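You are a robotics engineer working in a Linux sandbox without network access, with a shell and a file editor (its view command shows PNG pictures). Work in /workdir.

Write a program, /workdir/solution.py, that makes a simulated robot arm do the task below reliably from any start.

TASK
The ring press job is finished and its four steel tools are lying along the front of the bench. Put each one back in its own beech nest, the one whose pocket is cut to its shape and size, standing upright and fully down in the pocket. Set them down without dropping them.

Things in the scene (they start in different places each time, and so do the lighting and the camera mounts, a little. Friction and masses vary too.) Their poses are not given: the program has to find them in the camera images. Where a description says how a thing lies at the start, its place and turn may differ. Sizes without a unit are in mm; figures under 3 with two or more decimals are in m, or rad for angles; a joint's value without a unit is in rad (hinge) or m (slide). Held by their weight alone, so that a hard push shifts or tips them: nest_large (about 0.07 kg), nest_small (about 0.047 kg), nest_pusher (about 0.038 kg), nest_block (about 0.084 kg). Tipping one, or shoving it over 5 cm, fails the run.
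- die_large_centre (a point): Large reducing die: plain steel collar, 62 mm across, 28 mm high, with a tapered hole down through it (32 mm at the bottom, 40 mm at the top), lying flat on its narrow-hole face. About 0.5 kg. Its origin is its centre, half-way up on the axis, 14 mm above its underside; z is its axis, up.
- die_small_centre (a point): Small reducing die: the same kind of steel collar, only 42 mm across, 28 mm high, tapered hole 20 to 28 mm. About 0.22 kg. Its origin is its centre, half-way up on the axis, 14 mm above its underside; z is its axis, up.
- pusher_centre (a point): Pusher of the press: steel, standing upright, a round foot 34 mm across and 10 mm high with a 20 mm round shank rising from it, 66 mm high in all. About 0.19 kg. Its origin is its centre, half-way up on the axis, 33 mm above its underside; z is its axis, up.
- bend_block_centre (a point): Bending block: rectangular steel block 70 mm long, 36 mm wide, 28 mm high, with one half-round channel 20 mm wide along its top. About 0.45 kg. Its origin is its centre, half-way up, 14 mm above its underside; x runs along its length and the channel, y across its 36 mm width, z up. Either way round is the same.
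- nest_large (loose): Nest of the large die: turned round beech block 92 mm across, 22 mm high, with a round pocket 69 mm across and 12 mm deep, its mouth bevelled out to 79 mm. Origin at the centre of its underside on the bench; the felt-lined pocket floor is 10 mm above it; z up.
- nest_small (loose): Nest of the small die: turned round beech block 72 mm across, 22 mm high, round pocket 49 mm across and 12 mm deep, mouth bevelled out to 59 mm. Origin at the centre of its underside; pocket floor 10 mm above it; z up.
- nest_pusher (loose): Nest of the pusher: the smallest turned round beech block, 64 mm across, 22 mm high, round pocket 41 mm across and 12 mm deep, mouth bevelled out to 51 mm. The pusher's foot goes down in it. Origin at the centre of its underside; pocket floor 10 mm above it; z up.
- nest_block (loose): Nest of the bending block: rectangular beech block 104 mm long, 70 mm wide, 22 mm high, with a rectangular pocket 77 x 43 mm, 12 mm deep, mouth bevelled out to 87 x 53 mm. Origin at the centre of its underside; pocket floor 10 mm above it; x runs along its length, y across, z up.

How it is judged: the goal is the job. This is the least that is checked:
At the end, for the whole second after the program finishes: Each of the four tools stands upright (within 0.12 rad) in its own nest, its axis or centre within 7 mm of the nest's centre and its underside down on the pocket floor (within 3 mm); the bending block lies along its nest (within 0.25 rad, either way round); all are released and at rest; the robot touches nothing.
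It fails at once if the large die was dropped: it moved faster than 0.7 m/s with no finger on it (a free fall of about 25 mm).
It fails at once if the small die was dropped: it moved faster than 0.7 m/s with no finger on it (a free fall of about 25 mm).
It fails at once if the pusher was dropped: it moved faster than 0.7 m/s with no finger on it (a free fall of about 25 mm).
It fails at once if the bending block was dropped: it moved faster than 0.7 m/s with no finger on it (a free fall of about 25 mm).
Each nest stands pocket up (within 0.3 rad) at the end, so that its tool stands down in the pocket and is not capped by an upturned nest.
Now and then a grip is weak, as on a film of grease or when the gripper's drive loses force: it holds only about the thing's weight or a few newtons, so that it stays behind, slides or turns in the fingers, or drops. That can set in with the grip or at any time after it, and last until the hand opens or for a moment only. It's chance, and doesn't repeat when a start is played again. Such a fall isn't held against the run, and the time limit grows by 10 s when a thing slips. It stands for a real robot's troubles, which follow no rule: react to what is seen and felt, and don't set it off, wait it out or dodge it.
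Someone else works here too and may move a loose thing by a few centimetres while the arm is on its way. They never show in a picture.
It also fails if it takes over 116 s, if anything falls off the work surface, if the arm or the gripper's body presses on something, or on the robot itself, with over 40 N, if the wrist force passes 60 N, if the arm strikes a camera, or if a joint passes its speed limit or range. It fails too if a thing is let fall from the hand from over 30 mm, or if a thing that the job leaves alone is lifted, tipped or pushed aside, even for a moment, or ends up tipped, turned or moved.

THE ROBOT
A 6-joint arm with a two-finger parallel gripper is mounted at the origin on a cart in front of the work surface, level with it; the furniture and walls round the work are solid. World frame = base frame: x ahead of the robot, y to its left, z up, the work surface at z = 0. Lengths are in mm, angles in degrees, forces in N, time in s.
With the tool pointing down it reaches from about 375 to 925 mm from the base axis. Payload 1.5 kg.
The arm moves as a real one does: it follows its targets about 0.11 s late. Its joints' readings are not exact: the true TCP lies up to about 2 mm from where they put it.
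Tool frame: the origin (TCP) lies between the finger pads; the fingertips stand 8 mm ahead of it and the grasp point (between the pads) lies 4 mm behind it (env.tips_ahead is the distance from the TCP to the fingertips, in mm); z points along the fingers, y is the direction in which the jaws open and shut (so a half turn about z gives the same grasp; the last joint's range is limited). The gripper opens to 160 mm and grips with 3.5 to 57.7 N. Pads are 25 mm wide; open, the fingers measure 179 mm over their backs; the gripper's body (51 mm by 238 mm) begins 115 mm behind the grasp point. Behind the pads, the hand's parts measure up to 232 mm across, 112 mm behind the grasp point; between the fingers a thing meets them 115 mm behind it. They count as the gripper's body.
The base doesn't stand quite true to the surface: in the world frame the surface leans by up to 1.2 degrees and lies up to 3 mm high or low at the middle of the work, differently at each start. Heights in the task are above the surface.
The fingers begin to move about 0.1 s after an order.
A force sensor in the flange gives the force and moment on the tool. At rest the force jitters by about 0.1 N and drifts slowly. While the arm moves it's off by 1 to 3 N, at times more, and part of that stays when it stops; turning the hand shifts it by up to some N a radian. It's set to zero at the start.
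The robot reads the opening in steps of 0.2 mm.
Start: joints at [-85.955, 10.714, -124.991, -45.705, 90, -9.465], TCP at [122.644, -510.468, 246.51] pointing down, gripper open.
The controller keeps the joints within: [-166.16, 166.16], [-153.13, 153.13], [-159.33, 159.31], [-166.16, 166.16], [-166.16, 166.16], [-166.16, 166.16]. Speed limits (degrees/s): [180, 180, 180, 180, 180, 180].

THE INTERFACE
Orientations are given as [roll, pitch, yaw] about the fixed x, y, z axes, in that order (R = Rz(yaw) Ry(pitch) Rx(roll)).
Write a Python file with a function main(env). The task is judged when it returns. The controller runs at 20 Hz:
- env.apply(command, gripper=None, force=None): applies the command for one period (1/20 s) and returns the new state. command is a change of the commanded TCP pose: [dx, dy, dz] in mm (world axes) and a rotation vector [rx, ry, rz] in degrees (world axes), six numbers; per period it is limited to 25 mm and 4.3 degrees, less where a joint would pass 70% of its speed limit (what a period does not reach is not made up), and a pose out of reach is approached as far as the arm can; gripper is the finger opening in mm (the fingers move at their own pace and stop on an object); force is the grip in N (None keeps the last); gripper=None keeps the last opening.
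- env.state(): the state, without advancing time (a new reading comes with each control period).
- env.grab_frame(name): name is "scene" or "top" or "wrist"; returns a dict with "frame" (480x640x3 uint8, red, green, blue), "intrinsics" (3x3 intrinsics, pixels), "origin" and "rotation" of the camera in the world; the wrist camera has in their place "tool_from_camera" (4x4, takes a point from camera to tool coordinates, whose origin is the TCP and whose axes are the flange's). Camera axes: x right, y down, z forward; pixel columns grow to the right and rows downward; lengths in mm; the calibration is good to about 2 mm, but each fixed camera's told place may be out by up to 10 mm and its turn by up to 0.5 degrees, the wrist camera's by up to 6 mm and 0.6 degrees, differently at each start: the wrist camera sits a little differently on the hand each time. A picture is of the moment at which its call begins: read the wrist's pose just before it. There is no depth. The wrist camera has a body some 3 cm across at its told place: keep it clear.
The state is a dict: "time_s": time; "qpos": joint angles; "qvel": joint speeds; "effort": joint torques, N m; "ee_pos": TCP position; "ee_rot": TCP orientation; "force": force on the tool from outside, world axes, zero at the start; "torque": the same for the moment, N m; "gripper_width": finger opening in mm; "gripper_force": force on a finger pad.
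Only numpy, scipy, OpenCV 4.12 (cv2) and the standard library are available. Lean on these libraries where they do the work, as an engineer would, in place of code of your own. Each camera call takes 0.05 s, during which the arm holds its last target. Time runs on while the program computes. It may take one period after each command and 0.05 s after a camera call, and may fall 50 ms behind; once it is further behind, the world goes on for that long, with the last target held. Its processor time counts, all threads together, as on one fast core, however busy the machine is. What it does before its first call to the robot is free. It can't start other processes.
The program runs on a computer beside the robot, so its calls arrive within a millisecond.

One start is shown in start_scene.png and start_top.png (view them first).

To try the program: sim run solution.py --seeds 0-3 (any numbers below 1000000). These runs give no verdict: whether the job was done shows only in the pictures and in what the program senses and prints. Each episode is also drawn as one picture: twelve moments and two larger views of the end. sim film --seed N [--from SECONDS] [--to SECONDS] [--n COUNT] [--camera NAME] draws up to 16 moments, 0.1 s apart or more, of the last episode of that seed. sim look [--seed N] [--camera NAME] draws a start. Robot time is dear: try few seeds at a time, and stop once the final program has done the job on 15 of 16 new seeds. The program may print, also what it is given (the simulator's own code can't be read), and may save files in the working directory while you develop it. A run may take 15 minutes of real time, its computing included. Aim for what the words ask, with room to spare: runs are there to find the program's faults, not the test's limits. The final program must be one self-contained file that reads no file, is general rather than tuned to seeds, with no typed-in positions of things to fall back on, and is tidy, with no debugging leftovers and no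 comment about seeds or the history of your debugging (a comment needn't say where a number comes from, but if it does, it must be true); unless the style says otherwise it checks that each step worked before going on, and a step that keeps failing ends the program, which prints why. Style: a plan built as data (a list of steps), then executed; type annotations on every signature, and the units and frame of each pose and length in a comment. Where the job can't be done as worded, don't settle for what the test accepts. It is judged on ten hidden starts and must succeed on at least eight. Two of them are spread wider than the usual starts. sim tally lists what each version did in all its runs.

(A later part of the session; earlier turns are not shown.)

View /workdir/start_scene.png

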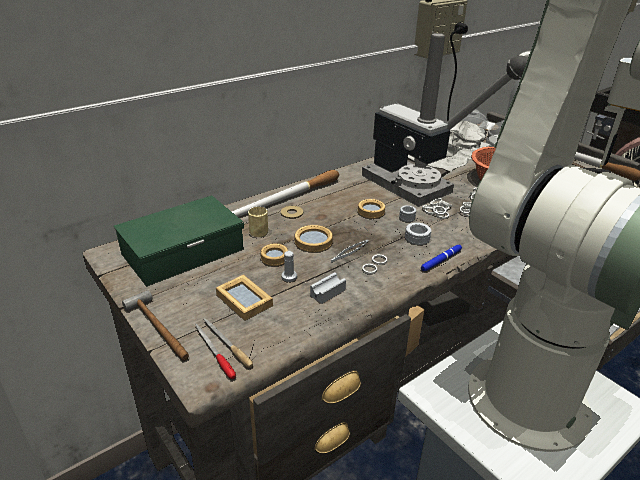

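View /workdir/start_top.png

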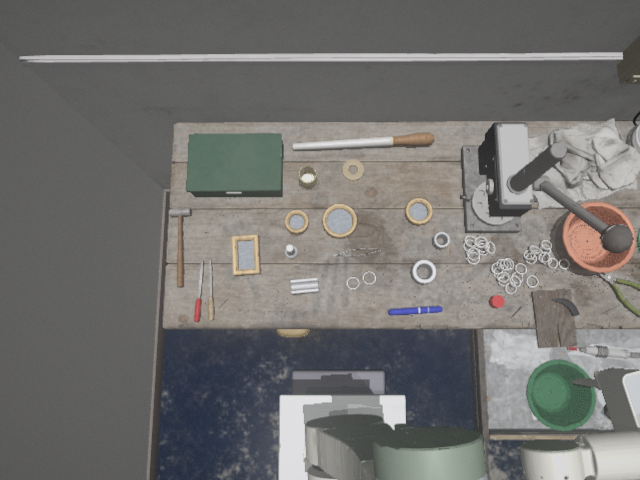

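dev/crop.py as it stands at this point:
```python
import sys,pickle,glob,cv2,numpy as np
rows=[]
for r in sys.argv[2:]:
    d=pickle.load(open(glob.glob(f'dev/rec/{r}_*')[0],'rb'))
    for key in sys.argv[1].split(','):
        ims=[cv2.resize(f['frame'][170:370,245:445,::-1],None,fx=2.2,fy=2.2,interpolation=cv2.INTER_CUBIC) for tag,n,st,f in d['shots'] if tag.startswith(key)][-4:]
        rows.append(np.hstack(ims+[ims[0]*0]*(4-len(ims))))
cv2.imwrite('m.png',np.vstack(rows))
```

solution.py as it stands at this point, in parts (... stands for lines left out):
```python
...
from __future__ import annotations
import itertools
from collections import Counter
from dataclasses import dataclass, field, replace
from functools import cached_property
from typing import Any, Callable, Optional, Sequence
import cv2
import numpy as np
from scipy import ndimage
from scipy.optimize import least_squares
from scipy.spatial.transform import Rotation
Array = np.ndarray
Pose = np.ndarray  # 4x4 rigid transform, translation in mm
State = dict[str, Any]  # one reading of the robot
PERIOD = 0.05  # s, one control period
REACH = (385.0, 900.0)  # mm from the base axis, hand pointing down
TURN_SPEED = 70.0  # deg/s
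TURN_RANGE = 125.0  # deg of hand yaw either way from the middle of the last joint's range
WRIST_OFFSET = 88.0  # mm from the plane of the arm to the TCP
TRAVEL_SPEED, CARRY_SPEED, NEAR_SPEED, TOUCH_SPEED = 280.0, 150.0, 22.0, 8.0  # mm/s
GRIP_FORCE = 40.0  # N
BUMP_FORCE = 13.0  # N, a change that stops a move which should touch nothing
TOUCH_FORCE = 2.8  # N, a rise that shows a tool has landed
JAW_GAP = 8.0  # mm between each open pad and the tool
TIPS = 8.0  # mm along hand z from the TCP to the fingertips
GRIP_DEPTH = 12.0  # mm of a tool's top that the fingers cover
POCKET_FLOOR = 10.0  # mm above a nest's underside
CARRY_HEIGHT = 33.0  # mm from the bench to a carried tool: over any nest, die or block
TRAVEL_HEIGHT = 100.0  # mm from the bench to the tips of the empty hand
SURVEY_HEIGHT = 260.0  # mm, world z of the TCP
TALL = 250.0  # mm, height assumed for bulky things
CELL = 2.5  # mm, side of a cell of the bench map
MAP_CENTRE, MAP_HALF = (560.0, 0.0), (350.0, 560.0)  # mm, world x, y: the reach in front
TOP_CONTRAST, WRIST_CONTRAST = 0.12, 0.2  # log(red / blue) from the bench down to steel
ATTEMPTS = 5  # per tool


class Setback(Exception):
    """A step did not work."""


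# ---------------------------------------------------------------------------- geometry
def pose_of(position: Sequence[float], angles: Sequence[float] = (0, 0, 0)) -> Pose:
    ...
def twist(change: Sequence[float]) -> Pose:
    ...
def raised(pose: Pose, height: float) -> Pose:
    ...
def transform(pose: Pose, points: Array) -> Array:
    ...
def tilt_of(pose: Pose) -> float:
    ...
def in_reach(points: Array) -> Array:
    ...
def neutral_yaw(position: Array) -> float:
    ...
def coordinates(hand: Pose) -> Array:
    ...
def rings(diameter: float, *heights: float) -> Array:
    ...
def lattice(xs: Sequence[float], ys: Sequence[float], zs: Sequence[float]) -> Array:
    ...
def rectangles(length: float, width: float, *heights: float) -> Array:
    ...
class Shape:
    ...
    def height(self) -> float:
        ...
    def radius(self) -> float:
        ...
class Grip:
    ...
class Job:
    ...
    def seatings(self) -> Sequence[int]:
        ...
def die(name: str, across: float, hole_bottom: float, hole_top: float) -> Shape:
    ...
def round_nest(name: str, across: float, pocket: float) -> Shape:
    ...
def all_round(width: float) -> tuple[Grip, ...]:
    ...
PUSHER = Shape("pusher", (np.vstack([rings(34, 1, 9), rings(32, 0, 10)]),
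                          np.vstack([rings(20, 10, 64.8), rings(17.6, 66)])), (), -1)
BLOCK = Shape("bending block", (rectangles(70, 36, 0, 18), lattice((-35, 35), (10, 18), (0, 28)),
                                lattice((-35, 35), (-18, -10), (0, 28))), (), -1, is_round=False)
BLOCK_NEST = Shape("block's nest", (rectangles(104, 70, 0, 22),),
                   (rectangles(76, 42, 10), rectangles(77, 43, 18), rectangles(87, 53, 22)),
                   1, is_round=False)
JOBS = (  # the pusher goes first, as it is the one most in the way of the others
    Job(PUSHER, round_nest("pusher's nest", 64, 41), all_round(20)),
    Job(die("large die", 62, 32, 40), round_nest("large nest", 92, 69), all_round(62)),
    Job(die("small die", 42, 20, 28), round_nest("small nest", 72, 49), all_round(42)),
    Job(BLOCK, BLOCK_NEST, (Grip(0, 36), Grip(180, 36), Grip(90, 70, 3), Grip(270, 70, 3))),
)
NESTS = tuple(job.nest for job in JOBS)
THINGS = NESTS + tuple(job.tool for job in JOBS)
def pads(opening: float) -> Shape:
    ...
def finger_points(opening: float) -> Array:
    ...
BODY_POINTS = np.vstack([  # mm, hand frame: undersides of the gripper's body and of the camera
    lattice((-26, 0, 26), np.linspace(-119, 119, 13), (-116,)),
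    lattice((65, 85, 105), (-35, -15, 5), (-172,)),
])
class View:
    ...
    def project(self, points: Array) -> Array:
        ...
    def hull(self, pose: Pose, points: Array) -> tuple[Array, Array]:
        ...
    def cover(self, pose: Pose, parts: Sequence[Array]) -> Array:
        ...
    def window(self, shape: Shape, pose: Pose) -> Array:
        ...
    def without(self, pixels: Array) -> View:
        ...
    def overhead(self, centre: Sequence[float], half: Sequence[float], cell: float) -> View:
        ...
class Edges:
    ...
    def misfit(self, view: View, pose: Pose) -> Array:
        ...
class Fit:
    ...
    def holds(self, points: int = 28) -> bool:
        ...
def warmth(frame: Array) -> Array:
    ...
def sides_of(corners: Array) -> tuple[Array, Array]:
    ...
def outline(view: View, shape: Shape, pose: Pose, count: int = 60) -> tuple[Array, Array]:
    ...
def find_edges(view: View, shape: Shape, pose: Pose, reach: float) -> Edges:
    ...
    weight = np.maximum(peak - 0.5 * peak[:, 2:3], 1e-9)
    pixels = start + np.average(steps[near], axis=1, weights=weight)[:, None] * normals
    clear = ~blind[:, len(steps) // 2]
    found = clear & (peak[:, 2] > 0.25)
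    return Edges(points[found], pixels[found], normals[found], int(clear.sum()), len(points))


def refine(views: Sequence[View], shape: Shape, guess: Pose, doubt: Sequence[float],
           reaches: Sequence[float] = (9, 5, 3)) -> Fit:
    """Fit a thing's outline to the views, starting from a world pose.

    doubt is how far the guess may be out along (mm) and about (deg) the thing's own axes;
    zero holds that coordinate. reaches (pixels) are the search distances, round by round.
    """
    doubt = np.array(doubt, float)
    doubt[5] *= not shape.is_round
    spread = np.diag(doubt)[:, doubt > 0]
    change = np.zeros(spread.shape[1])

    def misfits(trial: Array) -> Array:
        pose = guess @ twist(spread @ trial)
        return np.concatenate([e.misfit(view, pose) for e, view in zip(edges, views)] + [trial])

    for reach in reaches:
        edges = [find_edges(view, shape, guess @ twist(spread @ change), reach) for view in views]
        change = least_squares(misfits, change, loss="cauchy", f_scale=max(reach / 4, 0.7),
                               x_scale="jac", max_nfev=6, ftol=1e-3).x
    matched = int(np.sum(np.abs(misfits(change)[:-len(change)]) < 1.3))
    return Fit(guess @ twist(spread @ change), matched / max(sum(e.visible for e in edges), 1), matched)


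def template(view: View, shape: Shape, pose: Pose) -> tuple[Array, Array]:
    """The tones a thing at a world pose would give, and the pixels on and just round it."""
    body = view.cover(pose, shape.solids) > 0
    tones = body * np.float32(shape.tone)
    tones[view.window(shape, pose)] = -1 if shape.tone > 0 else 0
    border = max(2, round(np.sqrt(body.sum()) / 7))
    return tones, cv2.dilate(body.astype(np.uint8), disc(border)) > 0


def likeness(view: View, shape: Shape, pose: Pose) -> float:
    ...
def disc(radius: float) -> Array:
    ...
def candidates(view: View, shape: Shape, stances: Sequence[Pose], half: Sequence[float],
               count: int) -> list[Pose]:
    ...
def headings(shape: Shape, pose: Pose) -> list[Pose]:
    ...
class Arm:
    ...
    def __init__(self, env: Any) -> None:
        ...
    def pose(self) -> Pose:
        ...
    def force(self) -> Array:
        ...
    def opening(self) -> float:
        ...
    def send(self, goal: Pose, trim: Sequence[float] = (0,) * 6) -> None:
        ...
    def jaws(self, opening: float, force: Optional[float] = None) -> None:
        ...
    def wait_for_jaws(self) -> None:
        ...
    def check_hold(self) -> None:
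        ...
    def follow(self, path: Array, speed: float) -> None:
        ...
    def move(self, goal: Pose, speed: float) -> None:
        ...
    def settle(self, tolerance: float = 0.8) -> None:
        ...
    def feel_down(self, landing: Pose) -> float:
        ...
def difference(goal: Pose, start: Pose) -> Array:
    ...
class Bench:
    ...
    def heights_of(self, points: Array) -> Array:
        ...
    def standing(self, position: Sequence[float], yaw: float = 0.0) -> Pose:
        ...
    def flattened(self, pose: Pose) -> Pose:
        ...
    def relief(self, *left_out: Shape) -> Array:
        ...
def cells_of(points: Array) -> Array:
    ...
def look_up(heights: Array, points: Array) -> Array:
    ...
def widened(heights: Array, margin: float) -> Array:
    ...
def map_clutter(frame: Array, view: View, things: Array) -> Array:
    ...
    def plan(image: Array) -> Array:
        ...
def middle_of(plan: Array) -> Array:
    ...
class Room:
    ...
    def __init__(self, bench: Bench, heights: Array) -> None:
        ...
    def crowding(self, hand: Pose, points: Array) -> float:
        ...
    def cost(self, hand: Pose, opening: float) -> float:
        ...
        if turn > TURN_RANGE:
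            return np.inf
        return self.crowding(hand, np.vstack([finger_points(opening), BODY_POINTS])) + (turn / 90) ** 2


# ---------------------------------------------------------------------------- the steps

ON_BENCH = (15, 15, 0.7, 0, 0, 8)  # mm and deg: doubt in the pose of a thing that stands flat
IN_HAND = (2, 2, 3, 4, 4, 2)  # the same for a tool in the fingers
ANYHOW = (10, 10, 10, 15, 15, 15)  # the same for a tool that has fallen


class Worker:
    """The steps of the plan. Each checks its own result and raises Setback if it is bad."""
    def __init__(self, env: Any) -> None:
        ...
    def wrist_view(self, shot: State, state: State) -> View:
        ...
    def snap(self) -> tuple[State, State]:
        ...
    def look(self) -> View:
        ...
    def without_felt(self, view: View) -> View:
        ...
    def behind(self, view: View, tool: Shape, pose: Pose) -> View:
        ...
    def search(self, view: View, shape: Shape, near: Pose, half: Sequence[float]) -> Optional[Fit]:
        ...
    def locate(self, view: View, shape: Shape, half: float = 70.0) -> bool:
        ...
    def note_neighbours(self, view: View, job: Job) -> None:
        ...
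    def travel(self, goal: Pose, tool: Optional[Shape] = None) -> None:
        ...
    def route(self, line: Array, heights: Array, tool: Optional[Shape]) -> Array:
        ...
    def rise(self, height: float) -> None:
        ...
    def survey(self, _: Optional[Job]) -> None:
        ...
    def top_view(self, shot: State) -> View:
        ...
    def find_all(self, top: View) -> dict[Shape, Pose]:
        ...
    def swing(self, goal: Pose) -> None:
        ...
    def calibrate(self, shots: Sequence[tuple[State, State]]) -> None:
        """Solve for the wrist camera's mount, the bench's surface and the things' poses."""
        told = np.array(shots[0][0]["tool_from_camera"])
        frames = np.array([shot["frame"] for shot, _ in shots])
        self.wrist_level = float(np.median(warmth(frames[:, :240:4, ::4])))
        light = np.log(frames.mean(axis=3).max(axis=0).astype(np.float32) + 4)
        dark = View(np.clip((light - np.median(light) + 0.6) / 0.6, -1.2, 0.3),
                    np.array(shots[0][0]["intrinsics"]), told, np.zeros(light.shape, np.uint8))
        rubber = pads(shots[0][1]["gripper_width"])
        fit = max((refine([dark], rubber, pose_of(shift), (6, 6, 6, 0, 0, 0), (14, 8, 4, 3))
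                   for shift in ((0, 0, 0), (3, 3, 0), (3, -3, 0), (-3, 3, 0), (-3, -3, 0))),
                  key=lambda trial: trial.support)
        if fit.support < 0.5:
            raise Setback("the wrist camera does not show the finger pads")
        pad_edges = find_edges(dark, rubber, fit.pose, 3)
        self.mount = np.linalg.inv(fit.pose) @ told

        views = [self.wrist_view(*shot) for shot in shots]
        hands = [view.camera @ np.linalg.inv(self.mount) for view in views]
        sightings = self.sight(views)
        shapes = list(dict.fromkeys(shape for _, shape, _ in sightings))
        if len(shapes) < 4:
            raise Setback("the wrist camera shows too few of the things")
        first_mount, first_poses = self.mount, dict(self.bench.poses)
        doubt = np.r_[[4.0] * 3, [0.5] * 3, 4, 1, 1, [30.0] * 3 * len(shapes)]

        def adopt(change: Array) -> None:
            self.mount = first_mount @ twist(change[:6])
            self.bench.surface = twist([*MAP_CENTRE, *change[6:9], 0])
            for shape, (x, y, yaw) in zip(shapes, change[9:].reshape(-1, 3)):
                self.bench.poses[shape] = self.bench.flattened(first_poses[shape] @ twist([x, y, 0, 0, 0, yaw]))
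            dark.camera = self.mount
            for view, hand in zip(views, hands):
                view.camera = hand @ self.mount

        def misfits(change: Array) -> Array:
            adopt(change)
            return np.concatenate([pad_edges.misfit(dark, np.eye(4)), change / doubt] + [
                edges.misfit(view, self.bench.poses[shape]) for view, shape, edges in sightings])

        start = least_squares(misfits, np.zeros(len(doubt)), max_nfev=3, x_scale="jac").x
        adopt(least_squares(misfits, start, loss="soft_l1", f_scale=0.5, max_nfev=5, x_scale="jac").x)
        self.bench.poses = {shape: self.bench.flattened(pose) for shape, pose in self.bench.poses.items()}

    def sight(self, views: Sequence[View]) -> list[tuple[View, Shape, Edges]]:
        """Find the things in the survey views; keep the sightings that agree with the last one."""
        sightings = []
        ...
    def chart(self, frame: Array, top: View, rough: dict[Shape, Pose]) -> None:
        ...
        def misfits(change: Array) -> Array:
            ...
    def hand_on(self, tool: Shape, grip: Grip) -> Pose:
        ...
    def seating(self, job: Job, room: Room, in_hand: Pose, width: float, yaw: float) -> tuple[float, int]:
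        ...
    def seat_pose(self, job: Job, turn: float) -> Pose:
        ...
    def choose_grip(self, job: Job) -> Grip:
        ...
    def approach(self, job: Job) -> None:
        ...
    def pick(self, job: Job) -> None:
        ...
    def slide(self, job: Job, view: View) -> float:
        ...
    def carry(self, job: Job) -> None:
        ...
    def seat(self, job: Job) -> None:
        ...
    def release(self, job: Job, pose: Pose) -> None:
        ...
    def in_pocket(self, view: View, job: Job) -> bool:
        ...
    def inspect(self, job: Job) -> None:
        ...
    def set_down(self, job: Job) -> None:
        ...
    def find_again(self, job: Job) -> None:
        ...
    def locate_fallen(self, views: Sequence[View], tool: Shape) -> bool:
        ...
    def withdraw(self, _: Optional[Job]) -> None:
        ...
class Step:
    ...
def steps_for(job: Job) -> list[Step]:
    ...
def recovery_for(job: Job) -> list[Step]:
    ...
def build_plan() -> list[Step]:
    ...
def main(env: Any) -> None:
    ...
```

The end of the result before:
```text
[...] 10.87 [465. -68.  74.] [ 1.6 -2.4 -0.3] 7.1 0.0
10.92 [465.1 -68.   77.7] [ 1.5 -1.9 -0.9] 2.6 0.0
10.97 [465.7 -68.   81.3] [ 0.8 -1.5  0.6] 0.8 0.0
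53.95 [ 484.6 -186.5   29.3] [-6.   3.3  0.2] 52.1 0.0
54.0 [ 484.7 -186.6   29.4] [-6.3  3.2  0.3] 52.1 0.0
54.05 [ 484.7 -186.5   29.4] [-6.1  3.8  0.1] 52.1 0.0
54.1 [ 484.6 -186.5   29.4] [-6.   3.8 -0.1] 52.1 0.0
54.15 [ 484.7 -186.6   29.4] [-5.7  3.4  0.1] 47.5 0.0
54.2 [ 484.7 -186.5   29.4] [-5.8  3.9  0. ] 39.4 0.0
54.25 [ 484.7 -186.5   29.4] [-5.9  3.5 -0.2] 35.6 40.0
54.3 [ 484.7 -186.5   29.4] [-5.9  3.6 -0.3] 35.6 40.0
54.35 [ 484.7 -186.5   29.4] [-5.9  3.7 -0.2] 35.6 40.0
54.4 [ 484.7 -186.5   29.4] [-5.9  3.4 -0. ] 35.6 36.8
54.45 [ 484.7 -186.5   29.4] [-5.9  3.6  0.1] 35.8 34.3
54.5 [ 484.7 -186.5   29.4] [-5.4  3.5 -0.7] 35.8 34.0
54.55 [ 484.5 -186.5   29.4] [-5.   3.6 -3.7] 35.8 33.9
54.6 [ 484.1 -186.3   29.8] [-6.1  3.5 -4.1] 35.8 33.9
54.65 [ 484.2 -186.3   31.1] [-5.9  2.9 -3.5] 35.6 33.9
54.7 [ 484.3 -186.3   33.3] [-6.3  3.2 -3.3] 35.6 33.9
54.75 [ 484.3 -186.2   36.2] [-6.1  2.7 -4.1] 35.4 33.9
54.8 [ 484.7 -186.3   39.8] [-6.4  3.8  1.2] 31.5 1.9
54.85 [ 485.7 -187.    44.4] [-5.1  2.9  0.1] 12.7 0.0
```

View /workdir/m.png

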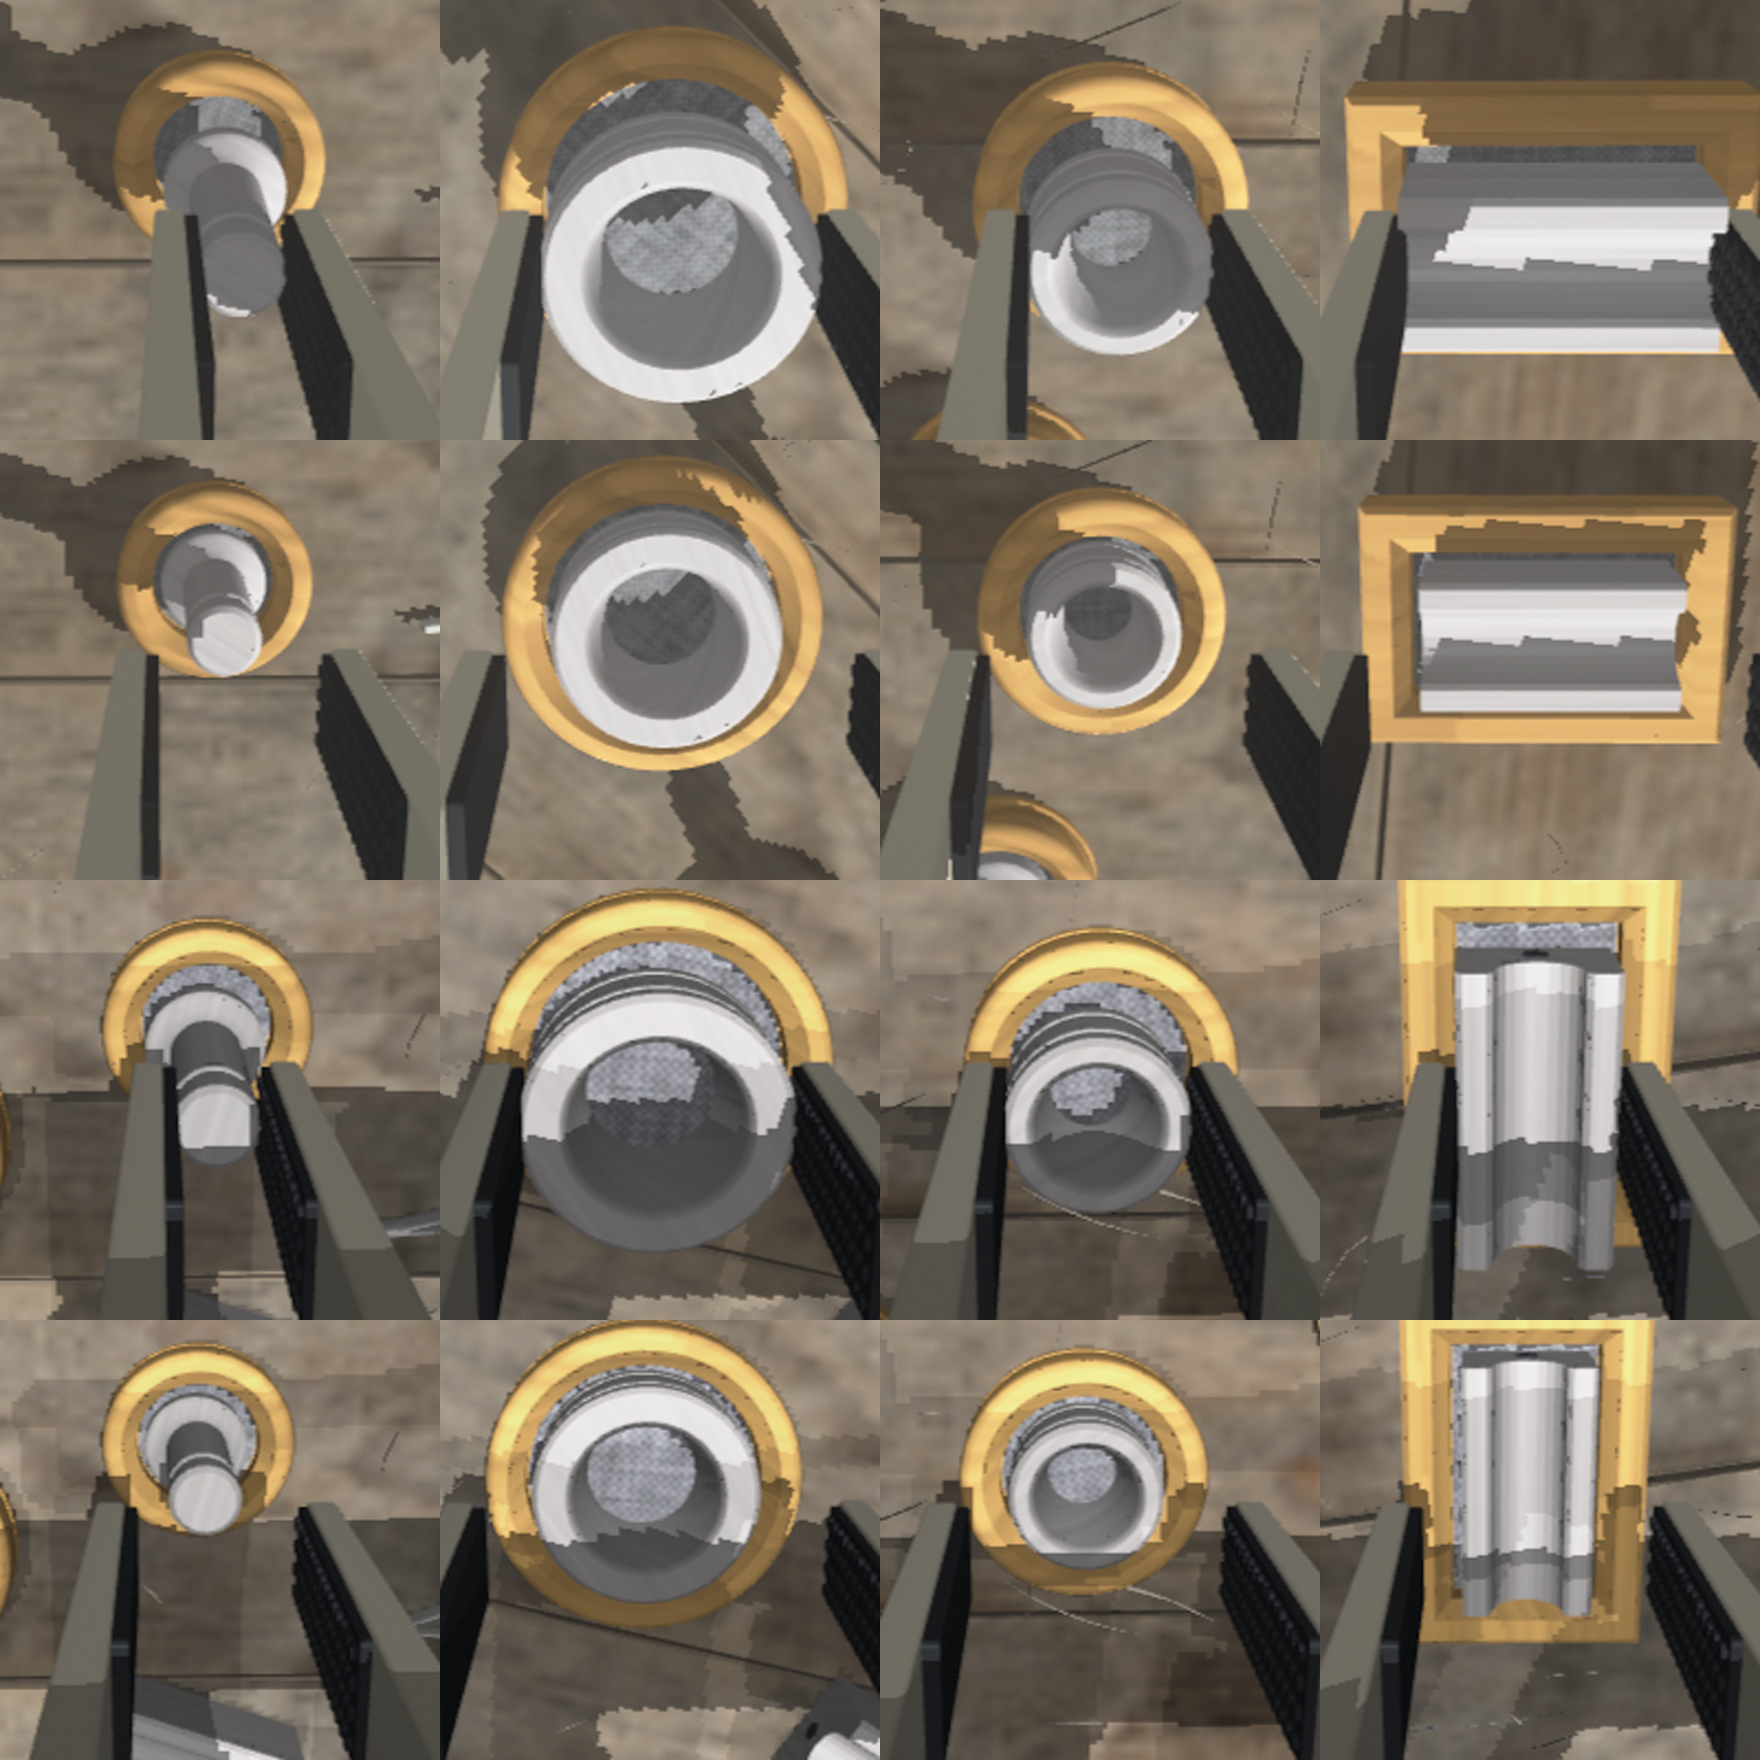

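```bash
cd /workdir; python3 - <<'E'
exec(open('dev/ed.py').read())
between("    change = np.zeros(spread.shape[1])","def template(",'''    change = np.zeros(spread.shape[1] + 1)  # in units of the doubt; the last is the swell

    def pose_at(trial: Array) -> Pose:
        return guess @ twist(spread @ trial[:-1])

    def misfits(trial: Array) -> Array:
        pose = pose_at(trial)
        return np.concatenate([e.misfit(view, pose) for e, view in zip(edges, views)]) + SWELL * trial[-1]

    for reach in reaches:
        edges = [find_edges(view, shape, pose_at(change), reach) for view in views]
        change = least_squares(lambda trial: np.r_[tempered(misfits(trial), max(reach / 4, 0.7)), trial],
                               change, method="lm", max_nfev=5 * (len(change) + 1), ftol=1e-3).x
    matched = int(np.sum(np.abs(misfits(change)) < 1.3))
    return Fit(pose_at(change), matched / max(sum(e.visible for e in edges), 1), matched)


''')
rep('''def refine(''','''def tempered(misfits: Array, scale: float) -> Array:
    """Misfits (pixels) whose squares give the Cauchy loss, so that stray edges count for little."""
    return np.sign(misfits) * scale * np.sqrt(np.log1p((misfits / scale) ** 2))


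def refine(''')
rep("ATTEMPTS = 5","SWELL = 0.3  # pixels by which glare or shade may make a whole outline look larger or smaller\nATTEMPTS = 5")
rep("ON_BENCH = (15, 15, 0.7, 0, 0, 8)","ON_BENCH = (15, 15, 2, 0, 0, 8)")
rep("[30.0] * 3 * len(shapes)]","np.tile((30, 30, 30, SWELL), len(shapes))]")
rep("for shape, (x, y, yaw) in zip(shapes, change[9:].reshape(-1, 3)):","for shape, (x, y, yaw, _) in zip(shapes, change[9:].reshape(-1, 4)):")
between("            adopt(change)\n","        self.bench.poses = {shape: self.bench.fl",'''            adopt(change)
            swells = dict(zip(shapes, change[12::4]))
            pixels = np.concatenate([pad_edges.misfit(dark, np.eye(4))] + [
                edges.misfit(view, self.bench.poses[shape]) + swells[shape] for view, shape, edges in sightings])
            return np.r_[tempered(pixels, scale), change / doubt]

        change = np.zeros(len(doubt))
        for scale in (10.0, 1.0):
            change = least_squares(misfits, change, max_nfev=NF, x_scale="jac").x
        adopt(change)
''')
rep("ATTEMPTS = 5","NF=6\nATTEMPTS = 5")
save()
E
cat > dev/t5.py <<'E'
import sys,pickle,glob,time;sys.path.insert(0,'.')
import solution as S
from solution import *
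np.set_printoptions(precision=1,suppress=True,linewidth=200)
for r in sys.argv[1:]:
    d=pickle.load(open(glob.glob(f'dev/rec/{r}_*')[0],'rb'))
    for nf in (4,30):
        S.NF=nf
        W=Worker.__new__(Worker);W.bench=Bench();W.seated=set()
        top=W.top_view(d['shots'][0][3]);W.bench.poses=W.find_all(top)
        t=time.process_time();W.calibrate([(f,st) for _,_,st,f in d['shots'][1:4]])
        print(r,nf,round(time.process_time()-t,2),W.mount[:3,3],np.round(Rotation.from_matrix(np.linalg.inv(d['shots'][1][3]['tool_from_camera'])[:3,:3]@W.mount[:3,:3]).as_rotvec(degrees=True),2).tolist(),W.bench.surface[2,3].round(1),np.round(np.degrees(W.bench.surface[:2,2]),2).tolist())
    o=[]
    for tag,n,st,f in d['shots'][4:]:
        for job in JOBS:
            if tag.endswith(job.tool.name) and tag.split()[0] in('approach','inspect'):
                v=W.wrist_view(f,st);sh=job.tool if tag[0]=='a' else job.nest
                v=W.without_felt(v) if tag[0]=='a' else W.behind(v,job.tool,W.seat_pose(job,0))
                b=W.bench.poses[sh];W.locate(v,sh);p=W.bench.poses[sh]
                z=W.bench.heights_of(refine([v],sh,p,(9,9,20,0,0,5)).pose[:3,3])
                o.append(f"{sh.name[:7]}@{p[1,3]:.0f} {(p-b)[:2,3]} z{W.bench.heights_of(p[:3,3]):.1f}/{z:.1f}")
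    print('    ','; '.join(o))
E
OMP_NUM_THREADS=1 python3 dev/t5.py 1 2 3 4 5 6 7
```

```text
1 4 0.94 [  81.3  -17.7 -195.3] [0.05, 0.01, 0.05] 2.3 [0.24, -0.13]
1 30 1.32 [  81.4  -17.6 -196. ] [0.06, 0.07, 0.33] 3.9 [0.64, 0.08]
     pusher@236 [-0.7  0.3] z-0.8/-2.4; pusher'@70 [-0.2 -0.2] z-0.5/-1.1; large d@-167 [-0.5 -0.7] z-0.4/-0.4; large n@-119 [-0.5 -0.6] z-0.9/-1.1; small d@91 [-0.4 -0.3] z-0.6/-0.8; small n@265 [-0.5  0.1] z-1.2/-1.8; bending@-199 [-0.4 -1.2] z0.3/0.4; block's@-242 [-0.  -1.3] z-0.5/-0.8
2 4 0.76 [  80.8  -18.  -189.7] [0.03, -0.07, 0.02] 0.8 [0.43, 0.39]
2 30 1.54 [  81.3  -16.9 -189.6] [-0.19, -0.3, 0.0] 2.4 [1.04, 0.49]
     pusher@-145 [-0.2 -0.3] z-0.4/-1.1; pusher'@-191 [-0.1 -0.4] z0.2/0.3; large d@60 [-0.2  0. ] z-0.5/-0.5; large n@104 [-0.3  0.1] z-0.8/-1.0; small d@220 [-0.5  0.5] z-0.4/-0.5; small n@-88 [-0.3 -0.4] z-0.2/-0.3; bending@-314 [-0.5 -1.3] z0.0/0.0; block's@291 [-0.7  0.3] z-1.2/-1.6
3 4 1.02 [  82.7  -17.7 -188.7] [0.04, 0.03, -0.04] 1.9 [-0.47, 0.17]
3 30 1.4 [  82.1  -18.2 -189.5] [0.23, 0.21, 0.16] 2.2 [-0.68, 0.54]
     pusher@-49 [ 0.  -0.4] z0.1/0.2; pusher'@98 [-0.1  0.1] z-0.0/-0.1; large d@281 [-22.2  15.9] z-1.3/-1.5; large d@281 [-0.   0.1] z-1.2/-1.3; large n@220 [-0.6  0.1] z-1.0/-1.2; small d@-232 [-0.1 -1. ] z0.1/0.2; small n@67 [-0.2 -0.2] z-0.3/-0.5; bending@-181 [-0. -1.] z0.6/1.0; block's@-225 [-0.1 -0.8] z0.1/0.2
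4 4 0.85 [  84.5  -18.6 -193.9] [-0.05, -0.05, 0.01] -1.4 [0.03, 0.26]
4 30 1.75 [  85.7  -17.9 -192.8] [-0.38, -0.08, 0.28] -0.6 [0.36, 0.21]
     pusher@92 [-0.2 -0.3] z-0.4/-1.2; pusher'@252 [-0.4  0.3] z-0.6/-1.3; large d@-27 [-0.1 -0.5] z-0.3/-0.4; large n@-7 [-0.2 -0.4] z-0.5/-0.6; small d@-222 [-0.  -1.1] z0.4/0.5; small n@342 [-0.5  0.2] z-1.0/-1.5; bending@200 [0.3 0.4] z0.1/0.2; block's@-247 [ 0.1 -0.4] z-0.4/-0.4
5 4 0.87 [  84.5  -18.  -185.8] [0.04, -0.02, -0.04] 2.8 [-0.71, 0.43]
5 30 1.47 [  84.   -17.9 -186.7] [0.12, -0.09, -0.21] 4.2 [-0.43, 0.52]
     pusher@-290 [-0.2 -0.9] z-0.2/-0.6; pusher@-291 [-0.1 -0.4] z-0.3/-0.7; pusher'@6 [-0.2  0. ] z0.0/0.0; large d@76 [-0.4  0.1] z-0.7/-0.8; large n@-70 [ 0.1 -0.3] z-0.3/-0.3; small d@282 [-1.   0.9] z-0.8/-1.0; small n@63 [-0.  -0.1] z-0.3/-0.5; bending@-187 [ 0.1 -1. ] z0.0/0.0; bending@-187 [-0.4  0.1] z-0.0/-0.0; block's@219 [-0.5  0.3] z-1.6/-1.9
6 4 0.93 [  77.6  -12.8 -193.3] [-0.02, 0.02, -0.02] 0.2 [-0.67, -0.88]
6 30 1.82 [  78.9  -13.4 -192.8] [-0.36, 0.24, 0.26] 2.0 [-0.74, -1.06]
     pusher@-67 [-0.3 -0.5] z-0.5/-1.5; pusher@-67 [-0.   0.5] z-0.6/-1.9; pusher'@83 [-0.3  0.3] z-0.9/-2.0; large d@200 [-32.8 -13.7] z-1.4/-1.7; large d@200 [0. 0.] z-1.1/-1.3; large n@193 [-0.5  0.6] z-1.6/-2.0; small d@-334 [-0.3 -1.3] z0.3/0.3; small n@-1 [-0.2 -0.1] z-1.2/-1.8; bending@82 [-0.5 -0.3] z-1.1/-1.6; block's@-196 [-0.1 -0.8] z-1.4/-1.8
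7 4 0.96 [  84.9  -13.6 -191.3] [-0.07, 0.03, -0.07] -0.2 [0.53, -0.19]
7 30 2.14 [  86.4  -14.6 -190.6] [-0.41, 0.38, 0.26] 1.7 [0.93, 0.22]
     pusher@93 [-0.1 -0.1] z-0.5/-1.4; pusher@94 [-1.1  0.9] z-0.4/-1.1; pusher'@283 [-0.4  0.8] z-0.1/-0.3; large d@-162 [-0.2 -0.8] z-0.5/-0.6; large n@-44 [ 0.1 -0.4] z-0.4/-0.4; small d@297 [-0.5  0.3] z-0.9/-1.2; small n@-188 [ 0.  -0.8] z0.3/0.4; bending@-256 [-0.3 -1.1] z0.1/0.2; block's@187 [-0.2  0.2] z-1.2/-1.5
```

```bash
cd /workdir; python3 - <<'E'
exec(open('dev/ed.py').read())
rep("NF=6\n","")
rep('''        for scale in (10.0, 1.0):
            change = least_squares(misfits, change, max_nfev=NF, x_scale="jac").x''','''        for scale in (10.0, 1.0):
            change = least_squares(misfits, change, method="lm", x_scale="jac", ftol=1e-3,
                                   max_nfev=8 * len(doubt)).x''')
save()
E
sed -i 's/for nf in (4,30)/for nf in (30,)/' dev/t5.py; cat >> dev/t5.py <<'E'
    T=[s for tag,s in d['log'] if tag=='touch' and (abs(s['time_s']-38.59)<0.03 or abs(s['time_s']-44.39)<0.03)]
    for s in T: print('touch',W.bench.heights_of(transform(pose_of(s['ee_pos'],s['ee_rot']),np.array([0,0,8.]))))
E
OMP_NUM_THREADS=1 python3 dev/t5.py 0 1 3 6
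```

```text
0 30 0.97 [  85.1  -13.8 -190.6] [0.03, 0.18, 0.22] 0.3 [0.9, -0.01]
     pusher@-218 [-0.4 -0.5] z-0.1/-0.1; pusher'@231 [-0.4  0.5] z-0.2/-0.4; large d@-177 [-0.1 -1.1] z0.2/0.2; large n@318 [-0.5 -0. ] z-0.8/-1.0
touch -0.9268730495873345
touch -0.492885407378423
1 30 0.89 [  81.4  -17.6 -196. ] [0.06, 0.07, 0.33] 3.9 [0.64, 0.08]
     pusher@236 [-0.7  0.3] z-0.8/-2.4; pusher'@70 [-0.2 -0.2] z-0.5/-1.1; large d@-167 [-0.5 -0.7] z-0.4/-0.4; large n@-119 [-0.4 -0.6] z-0.8/-1.0; small d@91 [-0.4 -0.3] z-0.6/-0.8; small n@265 [-0.5  0.1] z-1.2/-1.8; bending@-199 [-0.4 -1.2] z0.3/0.5; block's@-242 [-0.  -1.3] z-0.5/-0.8
3 30 0.95 [  82.1  -18.2 -189.5] [0.23, 0.21, 0.17] 2.2 [-0.68, 0.54]
     pusher@-49 [ 0.  -0.4] z0.1/0.3; pusher'@98 [-0.1  0.1] z-0.0/-0.1; large d@281 [-22.2  15.9] z-1.4/-1.5; large d@281 [-0.   0.1] z-1.3/-1.4; large n@220 [-0.6  0.1] z-1.0/-1.2; small d@-232 [-0.1 -1. ] z0.1/0.1; small n@67 [-0.2 -0.2] z-0.3/-0.5; bending@-181 [-0. -1.] z0.6/0.9; block's@-225 [-0.1 -0.9] z0.1/0.2
6 30 0.94 [  78.9  -13.4 -192.8] [-0.36, 0.24, 0.26] 2.0 [-0.74, -1.06]
     pusher@-67 [-0.3 -0.5] z-0.5/-1.5; pusher@-67 [-0.   0.5] z-0.6/-1.9; pusher'@83 [-0.3  0.3] z-0.9/-2.0; large d@200 [-32.7 -13.7] z-1.3/-1.6; large d@200 [0. 0.] z-1.1/-1.3; large n@193 [-0.5  0.6] z-1.5/-1.8; small d@-334 [-0.3 -1.3] z0.3/0.4; small n@-1 [-0.2 -0.1] z-1.2/-1.8; bending@82 [-0.5 -0.3] z-1.0/-1.6; block's@-196 [-0.1 -0.8] z-1.4/-1.8
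```

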